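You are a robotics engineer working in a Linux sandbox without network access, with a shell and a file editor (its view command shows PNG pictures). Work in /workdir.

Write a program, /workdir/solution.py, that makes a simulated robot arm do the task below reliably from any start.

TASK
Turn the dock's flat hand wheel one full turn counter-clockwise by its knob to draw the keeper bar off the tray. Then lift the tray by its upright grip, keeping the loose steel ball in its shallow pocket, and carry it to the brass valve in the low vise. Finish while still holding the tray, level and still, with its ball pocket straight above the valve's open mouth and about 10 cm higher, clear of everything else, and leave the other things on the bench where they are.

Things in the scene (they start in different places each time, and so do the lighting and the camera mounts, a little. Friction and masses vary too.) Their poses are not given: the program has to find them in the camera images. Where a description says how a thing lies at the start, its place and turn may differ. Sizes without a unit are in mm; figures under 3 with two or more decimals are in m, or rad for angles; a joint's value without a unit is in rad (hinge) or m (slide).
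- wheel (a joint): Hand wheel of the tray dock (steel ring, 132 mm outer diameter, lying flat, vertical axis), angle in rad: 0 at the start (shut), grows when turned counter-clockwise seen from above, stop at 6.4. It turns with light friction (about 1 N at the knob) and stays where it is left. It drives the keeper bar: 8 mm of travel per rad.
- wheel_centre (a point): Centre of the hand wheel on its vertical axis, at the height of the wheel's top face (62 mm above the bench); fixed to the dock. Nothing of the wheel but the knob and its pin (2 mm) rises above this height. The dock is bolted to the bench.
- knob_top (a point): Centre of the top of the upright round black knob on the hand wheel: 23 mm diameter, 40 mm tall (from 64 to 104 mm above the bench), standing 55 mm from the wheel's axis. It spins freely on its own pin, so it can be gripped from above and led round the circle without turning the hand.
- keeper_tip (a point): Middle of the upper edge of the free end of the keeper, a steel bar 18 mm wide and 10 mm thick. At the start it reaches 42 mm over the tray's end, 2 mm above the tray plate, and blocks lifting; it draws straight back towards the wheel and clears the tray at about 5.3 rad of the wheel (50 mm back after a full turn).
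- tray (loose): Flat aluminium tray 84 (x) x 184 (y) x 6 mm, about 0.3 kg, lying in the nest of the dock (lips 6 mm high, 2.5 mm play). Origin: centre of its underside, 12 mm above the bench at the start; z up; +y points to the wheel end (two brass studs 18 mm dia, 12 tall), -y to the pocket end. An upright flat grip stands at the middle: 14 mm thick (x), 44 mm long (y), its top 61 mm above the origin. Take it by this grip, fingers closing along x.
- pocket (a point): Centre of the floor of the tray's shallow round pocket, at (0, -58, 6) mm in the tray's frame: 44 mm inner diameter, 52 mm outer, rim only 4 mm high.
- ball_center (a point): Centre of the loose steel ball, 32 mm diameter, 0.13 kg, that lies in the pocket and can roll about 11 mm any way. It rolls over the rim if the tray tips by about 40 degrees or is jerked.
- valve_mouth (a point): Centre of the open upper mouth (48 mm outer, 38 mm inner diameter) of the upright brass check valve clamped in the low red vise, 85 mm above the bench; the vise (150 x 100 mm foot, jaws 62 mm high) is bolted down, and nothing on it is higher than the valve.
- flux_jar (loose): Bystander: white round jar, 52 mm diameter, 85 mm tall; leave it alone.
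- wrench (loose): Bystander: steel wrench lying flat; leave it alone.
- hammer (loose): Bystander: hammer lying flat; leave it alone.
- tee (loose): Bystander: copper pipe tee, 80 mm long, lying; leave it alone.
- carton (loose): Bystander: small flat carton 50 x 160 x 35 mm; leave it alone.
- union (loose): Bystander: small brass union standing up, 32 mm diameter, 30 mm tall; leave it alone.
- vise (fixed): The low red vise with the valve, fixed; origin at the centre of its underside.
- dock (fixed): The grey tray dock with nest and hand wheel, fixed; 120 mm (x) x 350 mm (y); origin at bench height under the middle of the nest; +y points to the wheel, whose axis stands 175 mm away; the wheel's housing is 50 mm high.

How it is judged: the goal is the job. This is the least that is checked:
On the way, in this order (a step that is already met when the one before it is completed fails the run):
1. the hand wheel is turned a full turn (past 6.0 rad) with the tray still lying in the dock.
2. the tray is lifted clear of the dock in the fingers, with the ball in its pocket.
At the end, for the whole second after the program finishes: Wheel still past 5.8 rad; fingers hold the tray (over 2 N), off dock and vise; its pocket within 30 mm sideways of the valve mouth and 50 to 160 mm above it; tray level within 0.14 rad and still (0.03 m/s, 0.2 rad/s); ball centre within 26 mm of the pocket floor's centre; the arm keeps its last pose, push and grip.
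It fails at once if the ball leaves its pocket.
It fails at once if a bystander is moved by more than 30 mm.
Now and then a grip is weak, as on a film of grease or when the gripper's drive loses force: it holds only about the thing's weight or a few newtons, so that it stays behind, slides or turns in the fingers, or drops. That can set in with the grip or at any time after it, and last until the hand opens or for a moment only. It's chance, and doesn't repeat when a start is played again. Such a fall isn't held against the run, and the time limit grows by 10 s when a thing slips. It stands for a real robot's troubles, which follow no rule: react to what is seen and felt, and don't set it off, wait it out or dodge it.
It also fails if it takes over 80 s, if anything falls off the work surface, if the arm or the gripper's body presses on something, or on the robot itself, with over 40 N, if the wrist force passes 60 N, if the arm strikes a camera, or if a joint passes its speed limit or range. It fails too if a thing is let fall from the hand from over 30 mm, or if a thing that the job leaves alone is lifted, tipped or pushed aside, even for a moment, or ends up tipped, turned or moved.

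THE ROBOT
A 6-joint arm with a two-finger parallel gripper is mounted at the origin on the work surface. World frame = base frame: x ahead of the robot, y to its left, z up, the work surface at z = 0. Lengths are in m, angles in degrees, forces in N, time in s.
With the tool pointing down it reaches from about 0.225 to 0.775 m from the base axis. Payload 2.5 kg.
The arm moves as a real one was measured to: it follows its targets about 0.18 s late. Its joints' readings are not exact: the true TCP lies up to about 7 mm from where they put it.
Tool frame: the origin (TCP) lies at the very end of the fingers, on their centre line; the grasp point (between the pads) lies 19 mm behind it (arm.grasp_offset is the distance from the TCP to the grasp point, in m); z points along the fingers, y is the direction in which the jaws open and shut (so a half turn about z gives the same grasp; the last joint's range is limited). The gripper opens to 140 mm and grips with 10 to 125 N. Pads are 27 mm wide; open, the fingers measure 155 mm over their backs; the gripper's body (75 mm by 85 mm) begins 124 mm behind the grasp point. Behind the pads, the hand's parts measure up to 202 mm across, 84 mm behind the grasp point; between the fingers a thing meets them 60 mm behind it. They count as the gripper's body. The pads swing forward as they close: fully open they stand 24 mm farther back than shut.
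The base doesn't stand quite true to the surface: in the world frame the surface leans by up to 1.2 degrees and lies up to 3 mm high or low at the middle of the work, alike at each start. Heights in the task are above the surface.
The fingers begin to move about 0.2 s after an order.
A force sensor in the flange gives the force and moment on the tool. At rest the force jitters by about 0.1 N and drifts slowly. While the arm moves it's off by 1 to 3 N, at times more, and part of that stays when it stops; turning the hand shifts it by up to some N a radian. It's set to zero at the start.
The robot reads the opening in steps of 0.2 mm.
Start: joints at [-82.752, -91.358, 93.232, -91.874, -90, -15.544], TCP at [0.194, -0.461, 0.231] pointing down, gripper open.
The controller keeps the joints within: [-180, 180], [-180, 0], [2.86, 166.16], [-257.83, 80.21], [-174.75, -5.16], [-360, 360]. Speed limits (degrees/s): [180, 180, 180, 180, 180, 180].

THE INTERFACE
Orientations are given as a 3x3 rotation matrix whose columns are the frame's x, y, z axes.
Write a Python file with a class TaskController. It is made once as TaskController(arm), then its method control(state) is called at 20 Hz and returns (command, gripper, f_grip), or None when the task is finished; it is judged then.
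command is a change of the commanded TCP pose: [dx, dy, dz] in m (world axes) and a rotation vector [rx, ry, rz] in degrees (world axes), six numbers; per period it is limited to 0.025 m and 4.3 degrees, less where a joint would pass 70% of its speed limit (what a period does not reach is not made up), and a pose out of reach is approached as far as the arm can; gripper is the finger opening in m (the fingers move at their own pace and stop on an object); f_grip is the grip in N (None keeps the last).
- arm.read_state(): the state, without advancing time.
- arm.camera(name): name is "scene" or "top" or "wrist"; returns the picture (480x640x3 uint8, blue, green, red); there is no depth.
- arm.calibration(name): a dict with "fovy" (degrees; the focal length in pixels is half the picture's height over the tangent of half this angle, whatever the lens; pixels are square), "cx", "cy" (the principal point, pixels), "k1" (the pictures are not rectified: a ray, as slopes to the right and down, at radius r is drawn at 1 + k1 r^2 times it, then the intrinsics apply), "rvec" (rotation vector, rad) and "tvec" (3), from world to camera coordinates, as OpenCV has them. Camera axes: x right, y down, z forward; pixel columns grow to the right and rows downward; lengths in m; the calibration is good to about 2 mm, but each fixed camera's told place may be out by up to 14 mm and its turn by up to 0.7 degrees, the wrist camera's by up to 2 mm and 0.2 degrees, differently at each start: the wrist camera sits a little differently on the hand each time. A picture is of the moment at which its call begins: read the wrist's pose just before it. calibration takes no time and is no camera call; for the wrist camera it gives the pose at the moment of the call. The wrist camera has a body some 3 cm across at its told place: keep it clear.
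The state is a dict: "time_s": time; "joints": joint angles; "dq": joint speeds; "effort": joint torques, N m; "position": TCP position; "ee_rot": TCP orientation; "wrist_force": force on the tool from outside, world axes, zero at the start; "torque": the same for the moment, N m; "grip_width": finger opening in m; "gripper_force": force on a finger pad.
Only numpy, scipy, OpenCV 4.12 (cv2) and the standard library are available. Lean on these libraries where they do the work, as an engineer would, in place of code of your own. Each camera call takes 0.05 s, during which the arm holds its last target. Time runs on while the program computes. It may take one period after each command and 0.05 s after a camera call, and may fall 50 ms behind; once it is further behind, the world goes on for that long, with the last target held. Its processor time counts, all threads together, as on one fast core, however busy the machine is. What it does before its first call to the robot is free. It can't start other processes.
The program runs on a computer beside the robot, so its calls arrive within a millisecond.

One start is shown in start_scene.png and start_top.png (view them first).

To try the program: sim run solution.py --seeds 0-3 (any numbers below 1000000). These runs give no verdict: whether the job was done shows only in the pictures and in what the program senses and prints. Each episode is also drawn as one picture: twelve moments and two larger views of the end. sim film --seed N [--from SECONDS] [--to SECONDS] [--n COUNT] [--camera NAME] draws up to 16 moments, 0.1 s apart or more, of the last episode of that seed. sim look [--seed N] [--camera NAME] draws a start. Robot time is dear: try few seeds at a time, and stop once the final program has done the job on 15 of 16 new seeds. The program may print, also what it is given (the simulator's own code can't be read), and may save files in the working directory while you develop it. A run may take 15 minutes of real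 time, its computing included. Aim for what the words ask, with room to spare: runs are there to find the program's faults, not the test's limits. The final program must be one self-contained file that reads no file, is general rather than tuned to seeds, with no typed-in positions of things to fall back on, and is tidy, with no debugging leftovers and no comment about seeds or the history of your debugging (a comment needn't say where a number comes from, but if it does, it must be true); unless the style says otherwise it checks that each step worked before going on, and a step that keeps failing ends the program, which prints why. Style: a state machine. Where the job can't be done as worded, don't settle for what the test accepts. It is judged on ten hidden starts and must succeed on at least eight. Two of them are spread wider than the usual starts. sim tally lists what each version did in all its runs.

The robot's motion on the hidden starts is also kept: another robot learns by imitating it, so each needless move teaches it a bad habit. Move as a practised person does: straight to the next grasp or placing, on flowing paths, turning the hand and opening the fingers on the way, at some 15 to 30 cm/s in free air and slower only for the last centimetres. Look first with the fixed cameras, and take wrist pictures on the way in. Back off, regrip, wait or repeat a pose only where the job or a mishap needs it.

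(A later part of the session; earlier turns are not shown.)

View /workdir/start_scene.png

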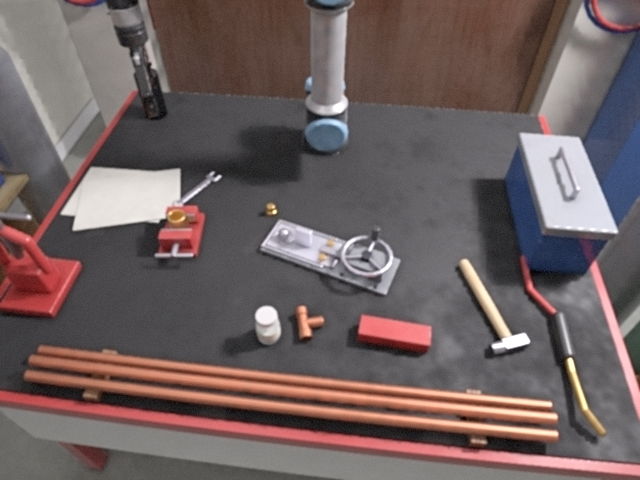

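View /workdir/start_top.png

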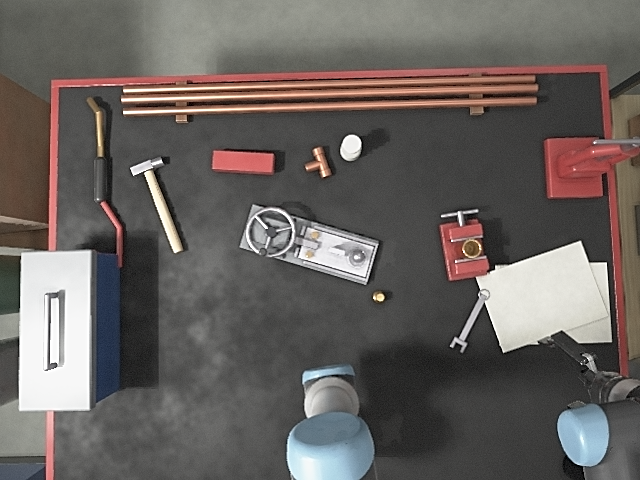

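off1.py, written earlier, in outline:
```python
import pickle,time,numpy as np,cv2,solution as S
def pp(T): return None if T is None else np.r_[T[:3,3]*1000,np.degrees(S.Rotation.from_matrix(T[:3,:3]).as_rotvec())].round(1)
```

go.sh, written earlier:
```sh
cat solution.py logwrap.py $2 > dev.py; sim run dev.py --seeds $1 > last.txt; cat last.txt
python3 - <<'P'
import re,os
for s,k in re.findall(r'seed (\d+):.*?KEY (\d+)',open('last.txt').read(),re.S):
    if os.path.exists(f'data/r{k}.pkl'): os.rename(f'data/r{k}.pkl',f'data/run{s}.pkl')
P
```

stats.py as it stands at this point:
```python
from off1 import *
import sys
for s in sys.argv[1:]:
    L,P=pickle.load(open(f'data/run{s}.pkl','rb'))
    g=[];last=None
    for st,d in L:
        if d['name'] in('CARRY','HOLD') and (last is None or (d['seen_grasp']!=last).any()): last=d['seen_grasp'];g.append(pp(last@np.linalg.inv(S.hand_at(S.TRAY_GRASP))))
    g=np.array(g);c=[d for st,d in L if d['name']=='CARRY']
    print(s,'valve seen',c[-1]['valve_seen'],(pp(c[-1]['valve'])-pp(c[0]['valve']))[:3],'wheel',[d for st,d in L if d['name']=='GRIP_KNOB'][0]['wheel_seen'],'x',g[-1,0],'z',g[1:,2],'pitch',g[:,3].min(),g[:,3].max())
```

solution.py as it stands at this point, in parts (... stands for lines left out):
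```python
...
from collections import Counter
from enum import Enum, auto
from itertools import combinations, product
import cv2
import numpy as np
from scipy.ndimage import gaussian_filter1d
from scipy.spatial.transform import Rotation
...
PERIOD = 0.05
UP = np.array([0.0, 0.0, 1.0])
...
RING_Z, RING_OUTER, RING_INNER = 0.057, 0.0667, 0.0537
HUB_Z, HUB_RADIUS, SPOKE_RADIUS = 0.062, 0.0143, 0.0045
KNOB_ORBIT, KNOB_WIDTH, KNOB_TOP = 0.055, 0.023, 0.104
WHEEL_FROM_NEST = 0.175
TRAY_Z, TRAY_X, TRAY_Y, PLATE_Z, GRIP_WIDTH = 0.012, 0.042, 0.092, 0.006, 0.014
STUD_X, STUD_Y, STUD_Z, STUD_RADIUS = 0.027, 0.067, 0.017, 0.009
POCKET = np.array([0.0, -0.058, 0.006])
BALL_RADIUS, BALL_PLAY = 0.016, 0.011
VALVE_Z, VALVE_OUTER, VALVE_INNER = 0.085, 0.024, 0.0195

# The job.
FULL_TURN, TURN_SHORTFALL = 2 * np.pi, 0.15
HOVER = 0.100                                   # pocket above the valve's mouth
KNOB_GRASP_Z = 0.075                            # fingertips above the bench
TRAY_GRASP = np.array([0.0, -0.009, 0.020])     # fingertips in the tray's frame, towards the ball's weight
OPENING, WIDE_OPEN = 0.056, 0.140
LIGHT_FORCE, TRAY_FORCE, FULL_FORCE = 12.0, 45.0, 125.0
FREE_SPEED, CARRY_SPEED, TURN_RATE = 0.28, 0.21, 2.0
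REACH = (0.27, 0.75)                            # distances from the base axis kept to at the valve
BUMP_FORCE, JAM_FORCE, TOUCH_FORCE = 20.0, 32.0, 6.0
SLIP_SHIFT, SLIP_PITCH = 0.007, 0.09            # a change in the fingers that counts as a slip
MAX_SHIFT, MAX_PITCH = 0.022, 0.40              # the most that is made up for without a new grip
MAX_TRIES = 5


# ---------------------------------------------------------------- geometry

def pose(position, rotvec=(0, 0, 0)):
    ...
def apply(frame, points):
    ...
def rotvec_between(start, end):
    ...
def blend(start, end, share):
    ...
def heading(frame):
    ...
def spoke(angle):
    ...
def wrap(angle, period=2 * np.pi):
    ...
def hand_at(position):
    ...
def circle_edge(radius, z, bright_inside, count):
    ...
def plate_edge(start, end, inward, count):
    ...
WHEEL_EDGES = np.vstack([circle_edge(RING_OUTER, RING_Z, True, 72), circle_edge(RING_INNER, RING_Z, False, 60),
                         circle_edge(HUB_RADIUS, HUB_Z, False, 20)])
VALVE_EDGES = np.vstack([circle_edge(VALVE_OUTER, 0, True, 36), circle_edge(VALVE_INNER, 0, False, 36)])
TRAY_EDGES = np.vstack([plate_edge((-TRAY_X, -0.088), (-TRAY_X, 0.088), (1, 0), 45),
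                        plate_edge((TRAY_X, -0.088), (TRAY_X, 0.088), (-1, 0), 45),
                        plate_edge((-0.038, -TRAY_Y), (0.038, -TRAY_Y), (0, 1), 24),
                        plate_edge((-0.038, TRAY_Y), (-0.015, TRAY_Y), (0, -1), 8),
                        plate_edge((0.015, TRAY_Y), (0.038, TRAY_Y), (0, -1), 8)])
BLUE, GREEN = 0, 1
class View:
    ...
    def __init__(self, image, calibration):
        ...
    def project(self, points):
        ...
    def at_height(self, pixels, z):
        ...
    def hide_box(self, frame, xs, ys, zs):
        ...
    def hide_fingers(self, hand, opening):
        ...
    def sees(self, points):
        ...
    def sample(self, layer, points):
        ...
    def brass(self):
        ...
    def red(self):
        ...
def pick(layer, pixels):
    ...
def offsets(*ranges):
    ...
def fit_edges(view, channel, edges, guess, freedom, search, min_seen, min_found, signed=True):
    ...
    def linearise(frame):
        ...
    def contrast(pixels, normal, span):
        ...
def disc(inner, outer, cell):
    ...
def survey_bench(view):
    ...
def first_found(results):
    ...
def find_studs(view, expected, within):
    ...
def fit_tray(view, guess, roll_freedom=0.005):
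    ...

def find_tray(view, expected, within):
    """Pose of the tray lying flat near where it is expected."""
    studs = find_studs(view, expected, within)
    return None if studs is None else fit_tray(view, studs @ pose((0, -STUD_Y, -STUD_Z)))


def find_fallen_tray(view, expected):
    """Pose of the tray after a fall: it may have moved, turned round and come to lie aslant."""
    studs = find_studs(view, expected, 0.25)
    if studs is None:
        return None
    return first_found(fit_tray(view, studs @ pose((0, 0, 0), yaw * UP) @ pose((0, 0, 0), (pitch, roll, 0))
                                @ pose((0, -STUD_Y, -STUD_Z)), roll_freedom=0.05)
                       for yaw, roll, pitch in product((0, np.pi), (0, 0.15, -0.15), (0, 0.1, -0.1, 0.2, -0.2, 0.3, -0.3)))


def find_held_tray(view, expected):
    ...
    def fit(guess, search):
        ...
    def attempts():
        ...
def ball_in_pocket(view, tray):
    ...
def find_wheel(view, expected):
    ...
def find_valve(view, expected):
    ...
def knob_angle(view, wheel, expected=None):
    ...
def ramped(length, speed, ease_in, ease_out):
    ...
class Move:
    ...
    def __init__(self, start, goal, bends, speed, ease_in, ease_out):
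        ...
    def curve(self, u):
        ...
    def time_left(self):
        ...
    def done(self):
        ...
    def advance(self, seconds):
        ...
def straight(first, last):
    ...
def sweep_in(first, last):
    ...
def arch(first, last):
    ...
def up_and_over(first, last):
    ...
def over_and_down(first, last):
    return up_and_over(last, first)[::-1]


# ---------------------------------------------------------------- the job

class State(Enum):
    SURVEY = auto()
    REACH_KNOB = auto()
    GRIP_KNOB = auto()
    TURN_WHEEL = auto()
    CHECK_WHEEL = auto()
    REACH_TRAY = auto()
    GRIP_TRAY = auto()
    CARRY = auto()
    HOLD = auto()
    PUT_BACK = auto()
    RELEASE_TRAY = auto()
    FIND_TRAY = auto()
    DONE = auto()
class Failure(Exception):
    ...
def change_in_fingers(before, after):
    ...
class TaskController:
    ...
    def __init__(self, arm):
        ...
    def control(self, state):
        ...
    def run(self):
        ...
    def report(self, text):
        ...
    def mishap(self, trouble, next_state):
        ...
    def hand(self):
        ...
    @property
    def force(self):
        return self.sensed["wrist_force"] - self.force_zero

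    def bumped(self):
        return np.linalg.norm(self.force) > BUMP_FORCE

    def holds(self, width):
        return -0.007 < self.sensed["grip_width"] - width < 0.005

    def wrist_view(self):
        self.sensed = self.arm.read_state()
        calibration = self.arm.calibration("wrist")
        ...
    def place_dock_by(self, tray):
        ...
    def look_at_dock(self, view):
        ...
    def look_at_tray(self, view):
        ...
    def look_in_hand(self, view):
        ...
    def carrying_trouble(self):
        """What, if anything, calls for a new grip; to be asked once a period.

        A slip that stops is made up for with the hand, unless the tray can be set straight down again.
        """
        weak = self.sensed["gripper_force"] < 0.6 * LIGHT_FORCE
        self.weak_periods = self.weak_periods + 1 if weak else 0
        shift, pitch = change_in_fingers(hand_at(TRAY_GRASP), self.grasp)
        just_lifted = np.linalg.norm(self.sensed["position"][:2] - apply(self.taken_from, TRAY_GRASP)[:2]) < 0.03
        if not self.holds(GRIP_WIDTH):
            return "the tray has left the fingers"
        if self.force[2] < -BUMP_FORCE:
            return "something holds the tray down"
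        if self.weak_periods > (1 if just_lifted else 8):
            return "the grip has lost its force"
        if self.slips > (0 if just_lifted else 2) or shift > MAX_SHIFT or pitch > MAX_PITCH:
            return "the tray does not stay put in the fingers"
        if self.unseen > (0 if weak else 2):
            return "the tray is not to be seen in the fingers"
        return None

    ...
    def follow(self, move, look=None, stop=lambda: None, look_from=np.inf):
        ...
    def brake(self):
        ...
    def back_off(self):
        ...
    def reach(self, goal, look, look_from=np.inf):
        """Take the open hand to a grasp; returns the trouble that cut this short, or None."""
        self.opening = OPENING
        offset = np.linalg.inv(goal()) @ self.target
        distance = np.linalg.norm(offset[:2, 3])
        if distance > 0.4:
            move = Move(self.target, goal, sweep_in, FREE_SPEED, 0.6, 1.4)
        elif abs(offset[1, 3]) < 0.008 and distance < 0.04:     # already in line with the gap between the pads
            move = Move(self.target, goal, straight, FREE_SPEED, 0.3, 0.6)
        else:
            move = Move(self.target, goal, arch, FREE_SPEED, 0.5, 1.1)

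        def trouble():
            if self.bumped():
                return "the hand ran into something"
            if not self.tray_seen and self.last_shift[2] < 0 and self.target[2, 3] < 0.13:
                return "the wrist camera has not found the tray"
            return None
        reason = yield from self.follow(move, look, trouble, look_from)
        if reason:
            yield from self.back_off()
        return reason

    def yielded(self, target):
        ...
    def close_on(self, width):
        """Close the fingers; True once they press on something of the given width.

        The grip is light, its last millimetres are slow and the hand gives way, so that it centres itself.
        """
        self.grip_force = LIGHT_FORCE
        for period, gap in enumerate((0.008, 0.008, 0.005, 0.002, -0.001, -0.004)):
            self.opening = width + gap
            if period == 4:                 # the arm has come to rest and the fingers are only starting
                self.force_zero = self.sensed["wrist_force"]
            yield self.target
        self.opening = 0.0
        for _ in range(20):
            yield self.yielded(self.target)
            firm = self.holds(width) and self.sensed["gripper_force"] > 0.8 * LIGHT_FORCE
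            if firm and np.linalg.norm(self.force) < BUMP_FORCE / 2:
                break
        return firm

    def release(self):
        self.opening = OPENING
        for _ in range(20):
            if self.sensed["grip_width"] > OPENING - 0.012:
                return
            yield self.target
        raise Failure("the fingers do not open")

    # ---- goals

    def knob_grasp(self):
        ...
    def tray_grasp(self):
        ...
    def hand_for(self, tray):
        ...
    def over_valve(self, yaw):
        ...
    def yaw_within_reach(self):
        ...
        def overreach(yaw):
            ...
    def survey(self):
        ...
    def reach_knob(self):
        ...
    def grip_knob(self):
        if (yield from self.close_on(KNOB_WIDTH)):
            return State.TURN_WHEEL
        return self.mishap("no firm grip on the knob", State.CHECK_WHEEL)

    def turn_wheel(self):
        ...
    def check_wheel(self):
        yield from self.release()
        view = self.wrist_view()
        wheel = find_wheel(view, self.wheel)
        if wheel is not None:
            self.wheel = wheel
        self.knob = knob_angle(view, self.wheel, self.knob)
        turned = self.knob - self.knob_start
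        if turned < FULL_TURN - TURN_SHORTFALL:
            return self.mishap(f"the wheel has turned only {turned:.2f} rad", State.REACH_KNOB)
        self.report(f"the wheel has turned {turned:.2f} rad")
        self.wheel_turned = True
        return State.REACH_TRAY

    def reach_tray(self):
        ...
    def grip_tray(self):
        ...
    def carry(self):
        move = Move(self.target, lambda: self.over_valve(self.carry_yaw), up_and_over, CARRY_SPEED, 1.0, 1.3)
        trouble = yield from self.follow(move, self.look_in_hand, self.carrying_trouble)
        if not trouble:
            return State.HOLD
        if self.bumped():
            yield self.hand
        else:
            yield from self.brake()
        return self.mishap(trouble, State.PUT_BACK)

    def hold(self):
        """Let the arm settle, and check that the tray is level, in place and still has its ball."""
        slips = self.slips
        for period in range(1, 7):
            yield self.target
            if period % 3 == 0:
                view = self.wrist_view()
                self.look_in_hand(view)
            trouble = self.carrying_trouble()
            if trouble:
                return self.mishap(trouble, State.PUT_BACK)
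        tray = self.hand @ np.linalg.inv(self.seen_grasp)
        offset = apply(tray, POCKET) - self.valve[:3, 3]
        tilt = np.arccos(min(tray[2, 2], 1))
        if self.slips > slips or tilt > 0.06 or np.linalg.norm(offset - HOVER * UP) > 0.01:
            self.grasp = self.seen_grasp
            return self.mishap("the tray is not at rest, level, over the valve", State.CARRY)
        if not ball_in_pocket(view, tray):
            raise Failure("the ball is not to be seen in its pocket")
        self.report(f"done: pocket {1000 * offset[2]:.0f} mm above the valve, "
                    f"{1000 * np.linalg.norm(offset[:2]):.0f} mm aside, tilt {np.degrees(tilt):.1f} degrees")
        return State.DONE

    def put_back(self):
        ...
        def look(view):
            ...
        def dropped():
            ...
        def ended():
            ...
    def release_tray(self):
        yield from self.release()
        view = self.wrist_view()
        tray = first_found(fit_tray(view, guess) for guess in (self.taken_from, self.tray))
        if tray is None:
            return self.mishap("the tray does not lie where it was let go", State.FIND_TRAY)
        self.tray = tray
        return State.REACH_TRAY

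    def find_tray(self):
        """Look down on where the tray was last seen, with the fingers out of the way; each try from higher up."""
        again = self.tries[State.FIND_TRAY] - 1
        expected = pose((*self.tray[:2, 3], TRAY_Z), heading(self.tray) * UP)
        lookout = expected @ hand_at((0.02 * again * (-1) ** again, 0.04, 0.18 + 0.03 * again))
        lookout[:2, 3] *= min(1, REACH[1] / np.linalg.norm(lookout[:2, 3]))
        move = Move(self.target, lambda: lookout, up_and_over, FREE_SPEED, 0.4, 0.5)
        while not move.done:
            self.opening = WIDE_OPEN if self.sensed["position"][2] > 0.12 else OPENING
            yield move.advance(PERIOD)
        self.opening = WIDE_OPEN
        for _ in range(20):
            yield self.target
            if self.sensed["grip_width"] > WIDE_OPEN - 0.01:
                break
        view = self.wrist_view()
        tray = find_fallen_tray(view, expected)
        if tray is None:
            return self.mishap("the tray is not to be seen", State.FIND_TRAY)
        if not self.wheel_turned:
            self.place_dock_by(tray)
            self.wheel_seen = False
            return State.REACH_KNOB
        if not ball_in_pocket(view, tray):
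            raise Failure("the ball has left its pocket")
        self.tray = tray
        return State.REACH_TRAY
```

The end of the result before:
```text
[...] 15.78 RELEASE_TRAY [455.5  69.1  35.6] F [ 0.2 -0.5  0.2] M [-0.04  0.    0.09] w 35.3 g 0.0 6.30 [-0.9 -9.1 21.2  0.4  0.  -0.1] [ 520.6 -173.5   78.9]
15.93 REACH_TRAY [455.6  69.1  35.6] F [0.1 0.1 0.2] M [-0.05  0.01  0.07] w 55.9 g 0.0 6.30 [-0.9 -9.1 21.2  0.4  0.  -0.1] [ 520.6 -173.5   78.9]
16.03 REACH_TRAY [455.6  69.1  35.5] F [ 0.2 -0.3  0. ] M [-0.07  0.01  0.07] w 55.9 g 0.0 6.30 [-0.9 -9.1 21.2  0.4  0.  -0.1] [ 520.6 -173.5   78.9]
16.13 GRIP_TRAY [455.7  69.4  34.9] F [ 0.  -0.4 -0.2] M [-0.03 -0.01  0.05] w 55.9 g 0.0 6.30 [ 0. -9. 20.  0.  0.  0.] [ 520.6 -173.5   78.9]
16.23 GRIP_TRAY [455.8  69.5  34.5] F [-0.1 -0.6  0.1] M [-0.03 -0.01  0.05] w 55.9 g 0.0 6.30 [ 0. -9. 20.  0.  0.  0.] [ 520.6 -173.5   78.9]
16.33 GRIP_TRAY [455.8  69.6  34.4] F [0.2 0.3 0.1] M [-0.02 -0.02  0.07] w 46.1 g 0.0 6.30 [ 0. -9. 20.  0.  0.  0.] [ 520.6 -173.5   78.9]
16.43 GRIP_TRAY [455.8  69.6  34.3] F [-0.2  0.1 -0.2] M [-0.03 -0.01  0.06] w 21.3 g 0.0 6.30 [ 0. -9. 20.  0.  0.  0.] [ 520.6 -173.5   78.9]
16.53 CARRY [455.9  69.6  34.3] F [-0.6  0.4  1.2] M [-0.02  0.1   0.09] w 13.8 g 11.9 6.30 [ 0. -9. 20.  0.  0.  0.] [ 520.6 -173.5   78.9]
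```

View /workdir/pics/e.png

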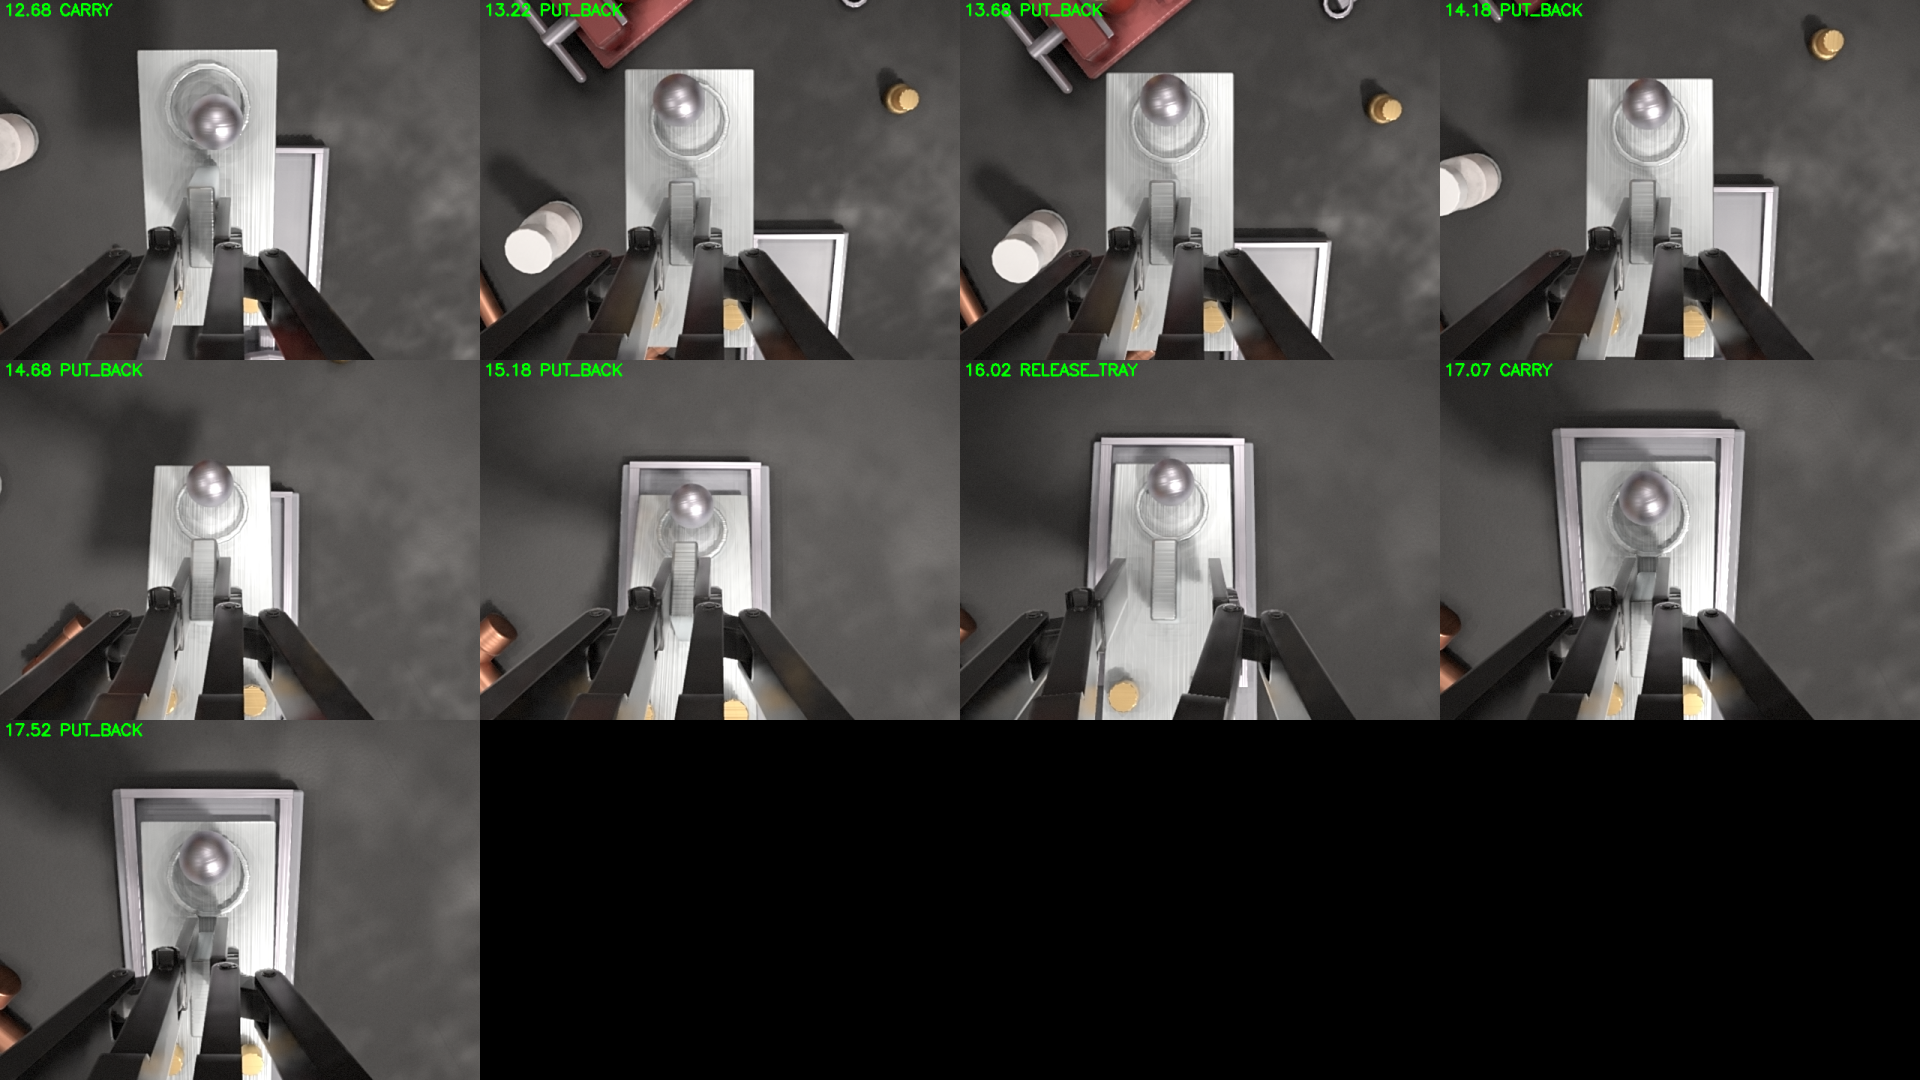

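```bash
cd /workdir; python3 - <<'E'
s=open('solution.py').read()
s=s.replace("OPENING, WIDE_OPEN = 0.056, 0.140","OPENING, CLEAR_OF_STUDS, WIDE_OPEN = 0.056, 0.100, 0.140")
s=s.replace("0.022, 0.40 ","0.022, 0.30 ").replace("tilt > 0.06","tilt > 0.05")
s=s.replace('''    def release(self):
        self.opening = OPENING
        for _ in range(20):
            if self.sensed["grip_width"] > OPENING - 0.012:
''','''    def open_to(self, opening):
        self.opening = opening
        for _ in range(25):
            if self.sensed["grip_width"] > opening - 0.012:
''')
s=s.replace('''        yield from self.release()
        view = self.wrist_view()
        tray = first_found(fit_tray(view, guess) for guess in (self.taken_from, self.tray))
''','''        yield from self.open_to(CLEAR_OF_STUDS)
        tray = find_fallen_tray(self.wrist_view(), self.taken_from)
''')
s=s.replace("yield from self.release()","yield from self.open_to(OPENING)")
s=s.replace('''        self.opening = WIDE_OPEN
        for _ in range(20):
            yield self.target
            if self.sensed["grip_width"] > WIDE_OPEN - 0.01:
                break
''','''        yield from self.open_to(WIDE_OPEN)
''')
s=s.replace('"""Pose of the tray after a fall: it may have moved','"""Pose of the tray after a mishap: it may have moved').replace("find_fallen_tray","find_strayed_tray")
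s=s.replace('''        self.opening = OPENING
        offset = np.linalg.inv(goal())''','''        self.opening = OPENING
        offset = np.linalg.inv(goal())''')
# the fingers may start from wide open
s=s.replace('''        self.grip_force = LIGHT_FORCE
        for period, gap''','''        self.grip_force = LIGHT_FORCE
        for period, gap''')
open('solution.py','w').write(s)
E
cat > tamper.py <<'E'

_ft=find_tray
def _tamper(s,r,st):
    global find_tray
    if r is None: return r
    c,w,f=r;s.n=getattr(s,'n',Counter());s.n[s.name]+=1;n=s.n['CARRY']+s.n['PUT_BACK'];first=s.tries[State.GRIP_TRAY]==1
    if s.key=='471447':
        TRAY_GRASP[1]=.012 if s.tries[State.RELEASE_TRAY]+s.tries[State.FIND_TRAY]==0 else -.009
        if first and s.name in('CARRY','PUT_BACK','HOLD') and n>20: w=.0138
    if s.key=='843366':
        find_tray=_ft if s.tries[State.FIND_TRAY] else (lambda *a:None)
        if first and s.name in('GRIP_TRAY',): w=max(w,.0139)
    if s.key=='868897':
        if s.name=='TURN_WHEEL' and s.tries[State.TURN_WHEEL]==1 and s.n[s.name]>38: w=.0245
        if first and s.name in('CARRY','PUT_BACK'): w=.0141;s.weak_periods=0
    return c,w,f
TaskController.tamper=_tamper
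E
bash go.sh 5-7 tamper.py | grep -vE "KEY|printed|drawn|SURVEY"
```

```text
seed 5: ran (22.17 s, 0.07 s of it while the program computed)
  peaks (forces smoothed over 0.04 s; joint_speed as a share of its limit): {'wrist_N': 12.17, 'joint_speed': 0.38}
      0.00 s  REACH_KNOB
      4.22 s  GRIP_KNOB
      4.67 s  TURN_WHEEL
      8.47 s  CHECK_WHEEL
      8.77 s  the wheel has turned 6.29 rad
      8.77 s  REACH_TRAY
     10.57 s  GRIP_TRAY
     11.02 s  CARRY
     13.22 s  the grip has lost its force
     13.22 s  PUT_BACK
     13.22 s  the tray slipped by 8 mm and 12 degrees
     14.67 s  the tray slipped by 3 mm and 9 degrees
     15.17 s  the tray slipped by 8 mm and 2 degrees
     15.42 s  the tray slipped by 6 mm and 9 degrees
     15.87 s  RELEASE_TRAY
     16.42 s  REACH_TRAY
     16.77 s  GRIP_TRAY
     17.22 s  CARRY
     20.47 s  HOLD
     20.82 s  done: pocket 98 mm above the valve, 0 mm aside, tilt 0.8 degrees
seed 6: ran (19.32 s, 0.07 s of it while the program computed)
  peaks (forces smoothed over 0.04 s; joint_speed as a share of its limit): {'wrist_N': 9.91, 'joint_speed': 0.4}
      0.00 s  REACH_KNOB
      3.62 s  the wrist camera has not found the tray
      3.62 s  FIND_TRAY
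      4.58 s  REACH_KNOB
      6.22 s  GRIP_KNOB
      6.67 s  TURN_WHEEL
     10.47 s  CHECK_WHEEL
     10.78 s  the wheel has turned 6.27 rad
     10.78 s  REACH_TRAY
     12.62 s  GRIP_TRAY
     13.93 s  no firm grip on the tray
     13.93 s  RELEASE_TRAY
     14.47 s  REACH_TRAY
     14.72 s  GRIP_TRAY
     15.18 s  CARRY
     17.62 s  HOLD
     17.98 s  done: pocket 100 mm above the valve, 1 mm aside, tilt 0.1 degrees
seed 7: ran (20.32 s, 0.07 s of it while the program computed)
  peaks (forces smoothed over 0.04 s; joint_speed as a share of its limit): {'wrist_N': 18.34, 'joint_speed': 0.41}
      0.00 s  REACH_KNOB
      3.67 s  GRIP_KNOB
      4.33 s  TURN_WHEEL
      8.12 s  CHECK_WHEEL
      8.43 s  the wheel has turned only 6.12 rad
      8.43 s  REACH_KNOB
      8.72 s  GRIP_KNOB
      9.32 s  TURN_WHEEL
      9.82 s  CHECK_WHEEL
     10.12 s  the wheel has turned 6.26 rad
     10.12 s  REACH_TRAY
     11.97 s  GRIP_TRAY
     12.43 s  CARRY
     13.07 s  the tray slipped by 18 mm and 0 degrees
     13.32 s  the tray does not stay put in the fingers
     13.32 s  PUT_BACK
     13.53 s  the tray slipped by 13 mm and 0 degrees
     13.78 s  the tray slipped by 21 mm and 1 degrees
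     14.03 s  RELEASE_TRAY
     14.57 s  REACH_TRAY
     15.18 s  GRIP_TRAY
     15.82 s  CARRY
     18.62 s  HOLD
     18.98 s  done: pocket 101 mm above the valve, 1 mm aside, tilt 0.1 degrees
3 run
```

```bash
cd /workdir; python3 - <<'E'
s=open('solution.py').read()
s=s.replace('''        just_lifted = np.linalg.norm(self.sensed["position"][:2] - apply(self.taken_from, TRAY_GRASP)[:2]) < 0.03
''','').replace("if just_lifted","if self.just_lifted()")
s=s.replace('''    def holds(self, width):''','''    def just_lifted(self):
        return np.linalg.norm(self.sensed["position"][:2] - apply(self.taken_from, TRAY_GRASP)[:2]) < 0.03

    def holds(self, width):''')
s=s.replace('''        if self.bumped():
            yield self.hand
        else:''','''        if self.bumped() or self.just_lifted():
            yield self.hand
        else:''')
open('solution.py','w').write(s)
E
python3 - <<'E'
from off1 import *
for s in (2,4,9,10,11,12):
    L,P=pickle.load(open(f'data/run{s}.pkl','rb'))
    d=[d for st,d in L if d['name']=='GRIP_KNOB'][0];W=d['wheel'];inv=np.linalg.inv(W)
    q=lambda n:np.array([S.apply(inv,st['position']) for st,d in L if d['name']==n])*1000
    a=q('REACH_KNOB');a=a[a[:,2]<110];b=q('REACH_TRAY');lo=b[(b[:,2]<110)&(b[:,1]>-60)];dn=b[(b[:,2]<79)&(b[:,1]<-60)]
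    c=q('CARRY');h=np.linalg.norm(c[:,:2]-c[0,:2],axis=1)
    print(s,'knob in: x off %.1f'%np.abs(a[:,0]+55).max(),'out: %.1f'%np.abs(lo[:,0]+55).max(),'grip in: x off %.1f y %.1f'%(np.abs(dn[:,0]).max(),np.abs(dn[:,1]+184).max()),'carry: side move at 8mm %.1f; until underside>100: %.1f'%(h[c[:,2]-c[0,2]<8].max(),h[c[:,2]<120].max()))
E
awk 'length>120{print FILENAME": "FNR": "length}' solution.py; python3 -m pyflakes solution.py 2>&1|head; cat solution.py | sed -n '1,50p;395,800p'
```

```text
2 knob in: x off 2.2 out: 2.4 grip in: x off 3.5 y 8.8 carry: side move at 8mm 0.9; until underside>100: 13.3
4 knob in: x off 3.1 out: 4.0 grip in: x off 3.8 y 8.3 carry: side move at 8mm 0.5; until underside>100: 11.6
9 knob in: x off 1.4 out: 4.9 grip in: x off 2.7 y 7.6 carry: side move at 8mm 0.7; until underside>100: 12.4
10 knob in: x off 1.9 out: 2.8 grip in: x off 3.6 y 7.4 carry: side move at 8mm 0.5; until underside>100: 10.2
11 knob in: x off 0.7 out: 5.1 grip in: x off 2.4 y 6.0 carry: side move at 8mm 0.5; until underside>100: 17.2
12 knob in: x off 1.1 out: 3.8 grip in: x off 4.1 y 12.5 carry: side move at 8mm 0.6; until underside>100: 18.1
solution.py: 224: 123
solution.py: 310: 123
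solution.py: 338: 130
solution.py: 393: 123
"""Wind the dock's keeper back by the hand wheel, then carry the tray and its ball over the valve.

The top camera finds the dock and the valve; wrist pictures taken on the way refine them by fitting
the parts' outlines. Poses are 4x4 matrices in the world frame, lengths in m, angles in rad.
"""
from collections import Counter
from enum import Enum, auto
from itertools import combinations, product

import cv2
import numpy as np
from scipy.ndimage import gaussian_filter1d
from scipy.spatial.transform import Rotation

cv2.setNumThreads(1)

PERIOD = 0.05
UP = np.array([0.0, 0.0, 1.0])

# The parts.
RING_Z, RING_OUTER, RING_INNER = 0.057, 0.0667, 0.0537
HUB_Z, HUB_RADIUS, SPOKE_RADIUS = 0.062, 0.0143, 0.0045
KNOB_ORBIT, KNOB_WIDTH, KNOB_TOP = 0.055, 0.023, 0.104
WHEEL_FROM_NEST = 0.175
TRAY_Z, TRAY_X, TRAY_Y, PLATE_Z, GRIP_WIDTH = 0.012, 0.042, 0.092, 0.006, 0.014
STUD_X, STUD_Y, STUD_Z, STUD_RADIUS = 0.027, 0.067, 0.017, 0.009
POCKET = np.array([0.0, -0.058, 0.006])
BALL_RADIUS, BALL_PLAY = 0.016, 0.011
VALVE_Z, VALVE_OUTER, VALVE_INNER = 0.085, 0.024, 0.0195

# The job.
FULL_TURN, TURN_SHORTFALL = 2 * np.pi, 0.15
HOVER = 0.100                                   # pocket above the valve's mouth
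KNOB_GRASP_Z = 0.075                            # fingertips above the bench
TRAY_GRASP = np.array([0.0, -0.009, 0.020])     # fingertips in the tray's frame, towards the ball's weight
OPENING, CLEAR_OF_STUDS, WIDE_OPEN = 0.056, 0.100, 0.140
LIGHT_FORCE, TRAY_FORCE, FULL_FORCE = 12.0, 45.0, 125.0
FREE_SPEED, CARRY_SPEED, TURN_RATE = 0.28, 0.21, 2.0
REACH = (0.27, 0.75)                            # distances from the base axis kept to at the valve
BUMP_FORCE, JAM_FORCE, TOUCH_FORCE = 20.0, 32.0, 6.0
SLIP_SHIFT, SLIP_PITCH = 0.007, 0.09            # a change in the fingers that counts as a slip
MAX_SHIFT, MAX_PITCH = 0.022, 0.30              # the most that is made up for without a new grip
MAX_TRIES = 5


# ---------------------------------------------------------------- geometry

def pose(position, rotvec=(0, 0, 0)):
    result = np.eye(4)
    result[:3, :3] = Rotation.from_rotvec(rotvec).as_matrix()
        self.time = 0.0

    def curve(self, u):
        first, last = self.start[:3, 3], self.aim[:3, 3]
        weights = np.stack([(1 - u) ** 3, 3 * u * (1 - u) ** 2, 3 * u ** 2 * (1 - u), u ** 3], -1)
        return weights @ np.array([first, *self.bends(first, last), last])

    @property
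    def time_left(self):
        return self.times[-1] - self.time

    @property
    def done(self):
        return self.time_left <= 0 and np.linalg.norm(self.aim[:3, 3] - self.goal()[:3, 3]) < 0.0005

    def advance(self, seconds):
        self.time += seconds
        self.aim = blend(self.aim, self.goal(), 0.25)
        distance = np.interp(self.time, self.times, self.covered)
        turned = np.clip(distance / self.arc[-1] / 0.8, 0, 1)
        result = blend(self.start, self.aim, turned ** 2 * (3 - 2 * turned))
        result[:3, 3] = self.curve(np.interp(distance, self.arc, self.knots))
        return result


def straight(first, last):
    return (2 * first + last) / 3, (first + 2 * last) / 3


def sweep_in(first, last):
    """Across the bench and down from above."""
    return (first + last) / 2 + 0.06 * UP, last + 0.22 * UP


def arch(first, last):
    """Up from one grasp and down on to another, over whatever stands on the dock."""
    top = max(min(first[2], last[2]) + 0.13, first[2] - 0.03, last[2] + 0.10)
    return np.r_[first[:2], top], np.r_[last[:2], top]


def up_and_over(first, last):
    above = np.r_[first[:2], last[2]]
    return first + 0.8 * (above - first), above + 0.15 * (last - above)


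def over_and_down(first, last):
    return up_and_over(last, first)[::-1]


# ---------------------------------------------------------------- the job

class State(Enum):
    SURVEY = auto()
    REACH_KNOB = auto()
    GRIP_KNOB = auto()
    TURN_WHEEL = auto()
    CHECK_WHEEL = auto()
    REACH_TRAY = auto()
    GRIP_TRAY = auto()
    CARRY = auto()
    HOLD = auto()
    PUT_BACK = auto()
    RELEASE_TRAY = auto()
    FIND_TRAY = auto()
    DONE = auto()


class Failure(Exception):
    """The job cannot go on; the message says why."""


def change_in_fingers(before, after):
    """How far the tray has slid and turned between two poses of the hand in the tray's frame."""
    return np.linalg.norm(after[:3, 3] - before[:3, 3]), np.linalg.norm(rotvec_between(before, after))


class TaskController:
    """State machine. Each state is a generator that yields hand targets and returns the next state."""

    def __init__(self, arm):
        self.arm = arm
        self.machine = self.run()
        self.tries = Counter()
        self.trouble = ""

        self.sensed = None                  # latest robot state
        self.target = None                  # commanded pose of the hand
        self.last_shift = np.zeros(3)
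        self.opening, self.grip_force = OPENING, LIGHT_FORCE
        self.force_zero = np.zeros(3)       # force reading with the hand empty

        self.wheel = self.tray = self.valve = None
        self.valve_from_wheel = None
        self.tray_seen = self.wheel_seen = self.valve_seen = self.wheel_turned = False
        self.knob = self.knob_start = None  # world angle of the knob, counted on through the turn
        self.grasp = self.seen_grasp = None  # hand in the tray's frame: as planned with, and as last seen
        self.taken_from = self.carry_yaw = None
        self.slips = self.unseen = self.weak_periods = 0

    def control(self, state):
        self.sensed = state
        if self.target is None:
            self.target = self.hand
        wanted = next(self.machine, None)
        if wanted is None:
            return None
        shift, turn = wanted[:3, 3] - self.target[:3, 3], rotvec_between(self.target, wanted)
        share = 1 / max(1, np.linalg.norm(shift) / 0.024, np.linalg.norm(turn) / np.radians(4))
        self.target, self.last_shift = blend(self.target, wanted, share), share * shift
        return np.r_[share * shift, np.degrees(share * turn)], self.opening, self.grip_force

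    def run(self):
        state = State.SURVEY
        try:
            while state is not State.DONE:
                self.tries[state] += 1
                if self.tries[state] > MAX_TRIES:
                    raise Failure(f"{MAX_TRIES} tries were not enough; last trouble: {self.trouble}")
                self.report(state.name)
                state = yield from getattr(self, state.name.lower())()
        except Failure as reason:
            self.report(f"giving up in {state.name}: {reason}")

    def report(self, text):
        print(f"{self.sensed['time_s']:6.2f} s  {text}")

    def mishap(self, trouble, next_state):
        self.trouble = trouble
        self.report(trouble)
        return next_state

    # ---- sensing

    @property
    def hand(self):
        result = pose(self.sensed["position"])
        result[:3, :3] = self.sensed["ee_rot"]
        return result

    @property
    def force(self):
        return self.sensed["wrist_force"] - self.force_zero

    def bumped(self):
        return np.linalg.norm(self.force) > BUMP_FORCE

    def just_lifted(self):
        return np.linalg.norm(self.sensed["position"][:2] - apply(self.taken_from, TRAY_GRASP)[:2]) < 0.03

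    def holds(self, width):
        return -0.007 < self.sensed["grip_width"] - width < 0.005

    def wrist_view(self):
        self.sensed = self.arm.read_state()
        calibration = self.arm.calibration("wrist")
        view = View(self.arm.camera("wrist"), calibration)
        view.hide_fingers(self.hand, self.sensed["grip_width"])
        return view

    def place_dock_by(self, tray):
        self.tray, self.tray_seen = tray, True
        self.wheel = pose(apply(tray, (0, WHEEL_FROM_NEST, -TRAY_Z)), heading(tray) * UP)

    def look_at_dock(self, view):
        """The tray is in sight first and places the wheel; the wheel's own edges then refine that."""
        if not self.wheel_seen:
            tray = find_tray(view, self.tray, 0.06)
            if tray is not None:
                self.place_dock_by(tray)
        wheel = find_wheel(view, self.wheel) if self.tray_seen else None
        if wheel is not None:
            self.wheel, self.wheel_seen = wheel, True
            self.knob = knob_angle(view, wheel, self.knob)

    def look_at_tray(self, view):
        tray = find_tray(view, self.tray, 0.03)
        if tray is None and self.tray_seen:
            tray = fit_tray(view, self.tray)
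        if tray is not None:
            self.tray, self.tray_seen = tray, True

    def look_in_hand(self, view):
        """Watch the tray in the fingers, and the valve as it comes into sight beside the tray."""
        tray = find_held_tray(view, self.hand @ np.linalg.inv(self.seen_grasp))
        self.unseen = self.unseen + 1 if tray is None else 0
        if tray is None:
            return
        self.tray, self.seen_grasp = tray, np.linalg.inv(tray) @ self.hand
        shift, pitch = change_in_fingers(self.grasp, self.seen_grasp)
        if shift > SLIP_SHIFT or pitch > SLIP_PITCH:
            self.report(f"the tray slipped by {1000 * shift:.0f} mm and {np.degrees(pitch):.0f} degrees")
            self.grasp, self.grip_force = self.seen_grasp, FULL_FORCE
            self.slips += 1
        if not self.valve_seen:
            view.hide_box(tray, (-TRAY_X - 0.003, TRAY_X + 0.003), (-TRAY_Y - 0.003, TRAY_Y + 0.003), (0, PLATE_Z))
            valve = find_valve(view, self.valve)
            if valve is not None:
                self.valve, self.valve_seen = valve, True

    def carrying_trouble(self):
        """What, if anything, calls for a new grip; to be asked once a period.

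        A slip that stops is made up for with the hand, unless the tray can be set straight down again.
        """
        weak = self.sensed["gripper_force"] < 0.6 * LIGHT_FORCE
        self.weak_periods = self.weak_periods + 1 if weak else 0
        shift, pitch = change_in_fingers(hand_at(TRAY_GRASP), self.grasp)
        if not self.holds(GRIP_WIDTH):
            return "the tray has left the fingers"
        if self.force[2] < -BUMP_FORCE:
            return "something holds the tray down"
        if self.weak_periods > (1 if self.just_lifted() else 8):
            return "the grip has lost its force"
        if self.slips > (0 if self.just_lifted() else 2) or shift > MAX_SHIFT or pitch > MAX_PITCH:
            return "the tray does not stay put in the fingers"
        if self.unseen > (0 if weak else 2):
            return "the tray is not to be seen in the fingers"
        return None

    # ---- moving

    def follow(self, move, look=None, stop=lambda: None, look_from=np.inf):
        """Run a move; returns what `stop` says if that cuts it short, else None.

        In the last `look_from` seconds `look` gets a wrist picture every fourth period. The arm's target
        stands still for a picture, so the steps before and after one are half as long again.
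        """
        count = 0
        while not move.done:
            looking = look is not None and 0.15 < move.time_left < look_from
            count = count + 1 if looking else 1
            if count % 4 == 0:
                look(self.wrist_view())
            reason = stop()
            if reason:
                return reason
            yield move.advance(1.5 * PERIOD if count % 4 in (0, 3) else PERIOD)
        return None

    def brake(self):
        shift = self.last_shift
        for share in (0.7, 0.5, 0.3, 0.1):
            yield pose(share * shift) @ self.target

    def back_off(self):
        """Take the load off at once, then rise."""
        yield self.hand
        above = pose(0.04 * UP) @ self.target
        yield from self.follow(Move(self.target, lambda: above, straight, FREE_SPEED, 0.3, 0.4))

    def reach(self, goal, look, look_from=np.inf):
        """Take the open hand to a grasp; returns the trouble that cut this short, or None."""
        self.opening = OPENING
        offset = np.linalg.inv(goal()) @ self.target
        distance = np.linalg.norm(offset[:2, 3])
        if distance > 0.4:
            move = Move(self.target, goal, sweep_in, FREE_SPEED, 0.6, 1.4)
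        elif abs(offset[1, 3]) < 0.008 and distance < 0.04:     # already in line with the gap between the pads
            move = Move(self.target, goal, straight, FREE_SPEED, 0.3, 0.6)
        else:
            move = Move(self.target, goal, arch, FREE_SPEED, 0.5, 1.1)

        def trouble():
            if self.bumped():
                return "the hand ran into something"
            if not self.tray_seen and self.last_shift[2] < 0 and self.target[2, 3] < 0.13:
                return "the wrist camera has not found the tray"
            return None
        reason = yield from self.follow(move, look, trouble, look_from)
        if reason:
            yield from self.back_off()
        return reason

    def yielded(self, target):
        """The target moved for one period with the force on the hand, as far as that exceeds the sensor's error."""
        size = np.linalg.norm(self.force)
        return pose(self.force / max(size, 1e-6) * np.clip((size - 3.0) * 0.00002, 0, 0.0006)) @ target

    def close_on(self, width):
        """Close the fingers; True once they press on something of the given width.

        The grip is light, its last millimetres are slow and the hand gives way, so that it centres itself.
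        """
        self.grip_force = LIGHT_FORCE
        for period, gap in enumerate((0.008, 0.008, 0.005, 0.002, -0.001, -0.004)):
            self.opening = width + gap
            if period == 4:                 # the arm has come to rest and the fingers are only starting
                self.force_zero = self.sensed["wrist_force"]
            yield self.target
        self.opening = 0.0
        for _ in range(20):
            yield self.yielded(self.target)
            firm = self.holds(width) and self.sensed["gripper_force"] > 0.8 * LIGHT_FORCE
            if firm and np.linalg.norm(self.force) < BUMP_FORCE / 2:
                break
        return firm

    def open_to(self, opening):
        self.opening = opening
        for _ in range(25):
            if self.sensed["grip_width"] > opening - 0.012:
                return
            yield self.target
        raise Failure("the fingers do not open")

    # ---- goals

    def knob_grasp(self):
        knob = self.wheel[:3, 3] + KNOB_ORBIT * spoke(self.knob) + KNOB_GRASP_Z * UP
        return pose(knob, heading(self.wheel) * UP) @ hand_at((0, 0, 0))

    def tray_grasp(self):
        return self.tray @ hand_at(TRAY_GRASP)

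    def hand_for(self, tray):
        """Where the hand must be for the held tray to have a pose, leaning by MAX_PITCH at most."""
        upright = hand_at(self.grasp[:3, 3])
        lean = np.linalg.norm(rotvec_between(upright, self.grasp))
        return tray @ blend(upright, self.grasp, MAX_PITCH / max(lean, MAX_PITCH))

    def over_valve(self, yaw):
        return self.hand_for(pose(self.valve[:3, 3] + HOVER * UP, yaw * UP) @ pose(-POCKET))

    def yaw_within_reach(self):
        """The tray's present heading, or the nearest one that keeps the hand within reach at the valve."""
        def overreach(yaw):
            distance = np.linalg.norm(self.over_valve(yaw)[:2, 3])
            return max(REACH[0] - distance, distance - REACH[1], 0)
        return min(heading(self.tray) + np.radians(sorted(range(-90, 91, 10), key=abs)), key=overreach)

    # ---- states

    def survey(self):
        camera = "top" if self.tries[State.SURVEY] % 2 else "scene"
        view = View(self.arm.camera(camera), self.arm.calibration(camera))
        found = survey_bench(view)
        if found is None:
            yield self.target
            return self.mishap(f"the {camera} camera does not show both dock and valve", State.SURVEY)
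        self.wheel, self.valve = found
        self.tray = self.wheel @ pose((0, -WHEEL_FROM_NEST, TRAY_Z))
        self.valve_from_wheel = self.valve[:3, 3] - self.wheel[:3, 3]
        self.knob = knob_angle(view, self.wheel)
        return State.REACH_KNOB

    def reach_knob(self):
        trouble = yield from self.reach(self.knob_grasp, self.look_at_dock, look_from=2.0)
        if trouble:
            return self.mishap(trouble, State.FIND_TRAY)
        if self.knob_start is None:
            self.knob_start = self.knob
            # The fixed camera's error at the wheel is much the same at the valve.
            self.valve[:2, 3] = (self.wheel[:3, 3] + self.valve_from_wheel)[:2]
        return State.GRIP_KNOB

    def grip_knob(self):
        if (yield from self.close_on(KNOB_WIDTH)):
            return State.TURN_WHEEL
        return self.mishap("no firm grip on the knob", State.CHECK_WHEEL)

    def turn_wheel(self):
        first = angle = self.knob
        centre = pose(-KNOB_ORBIT * spoke(first)) @ self.target
        times, angles = ramped(max(self.knob_start + FULL_TURN - first, 0.01), TURN_RATE, 0.6, 0.7)
        for time in np.arange(PERIOD, times[-1] + PERIOD, PERIOD):
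            step = first + np.interp(time, times, angles) - angle
            angle += step
            radius = KNOB_ORBIT * (1 + 0.0055 * (step / PERIOD) ** 2)   # the arm's lag cuts the circle by this much
            centre = self.yielded(centre)
            yield pose(radius * spoke(angle)) @ centre

            crank = self.sensed["position"] - centre[:3, 3]
            self.knob += wrap(np.arctan2(crank[1], crank[0]) - self.knob)
            if not self.holds(KNOB_WIDTH) or np.linalg.norm(self.force) > JAM_FORCE:
                trouble = "the wheel resists" if self.holds(KNOB_WIDTH) else "the knob has left the fingers"
                self.opening = OPENING
                yield self.hand
                return self.mishap(trouble, State.CHECK_WHEEL)
        return State.CHECK_WHEEL

    def check_wheel(self):
        yield from self.open_to(OPENING)
        view = self.wrist_view()
        wheel = find_wheel(view, self.wheel)
        if wheel is not None:
            self.wheel = wheel
        self.knob = knob_angle(view, self.wheel, self.knob)
        turned = self.knob - self.knob_start
        if turned < FULL_TURN - TURN_SHORTFALL:
            return self.mishap(f"the wheel has turned only {turned:.2f} rad", State.REACH_KNOB)
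        self.report(f"the wheel has turned {turned:.2f} rad")
        self.wheel_turned = True
        return State.REACH_TRAY

    def reach_tray(self):
        trouble = yield from self.reach(self.tray_grasp, self.look_at_tray)
        return self.mishap(trouble, State.FIND_TRAY) if trouble else State.GRIP_TRAY

    def grip_tray(self):
        self.grasp = self.seen_grasp = hand_at(TRAY_GRASP)
        self.slips = self.unseen = self.weak_periods = 0
        self.taken_from, self.carry_yaw = self.tray, self.yaw_within_reach()
        if (yield from self.close_on(GRIP_WIDTH)):
            self.grip_force = TRAY_FORCE
            return State.CARRY
        return self.mishap("no firm grip on the tray", State.RELEASE_TRAY)
```

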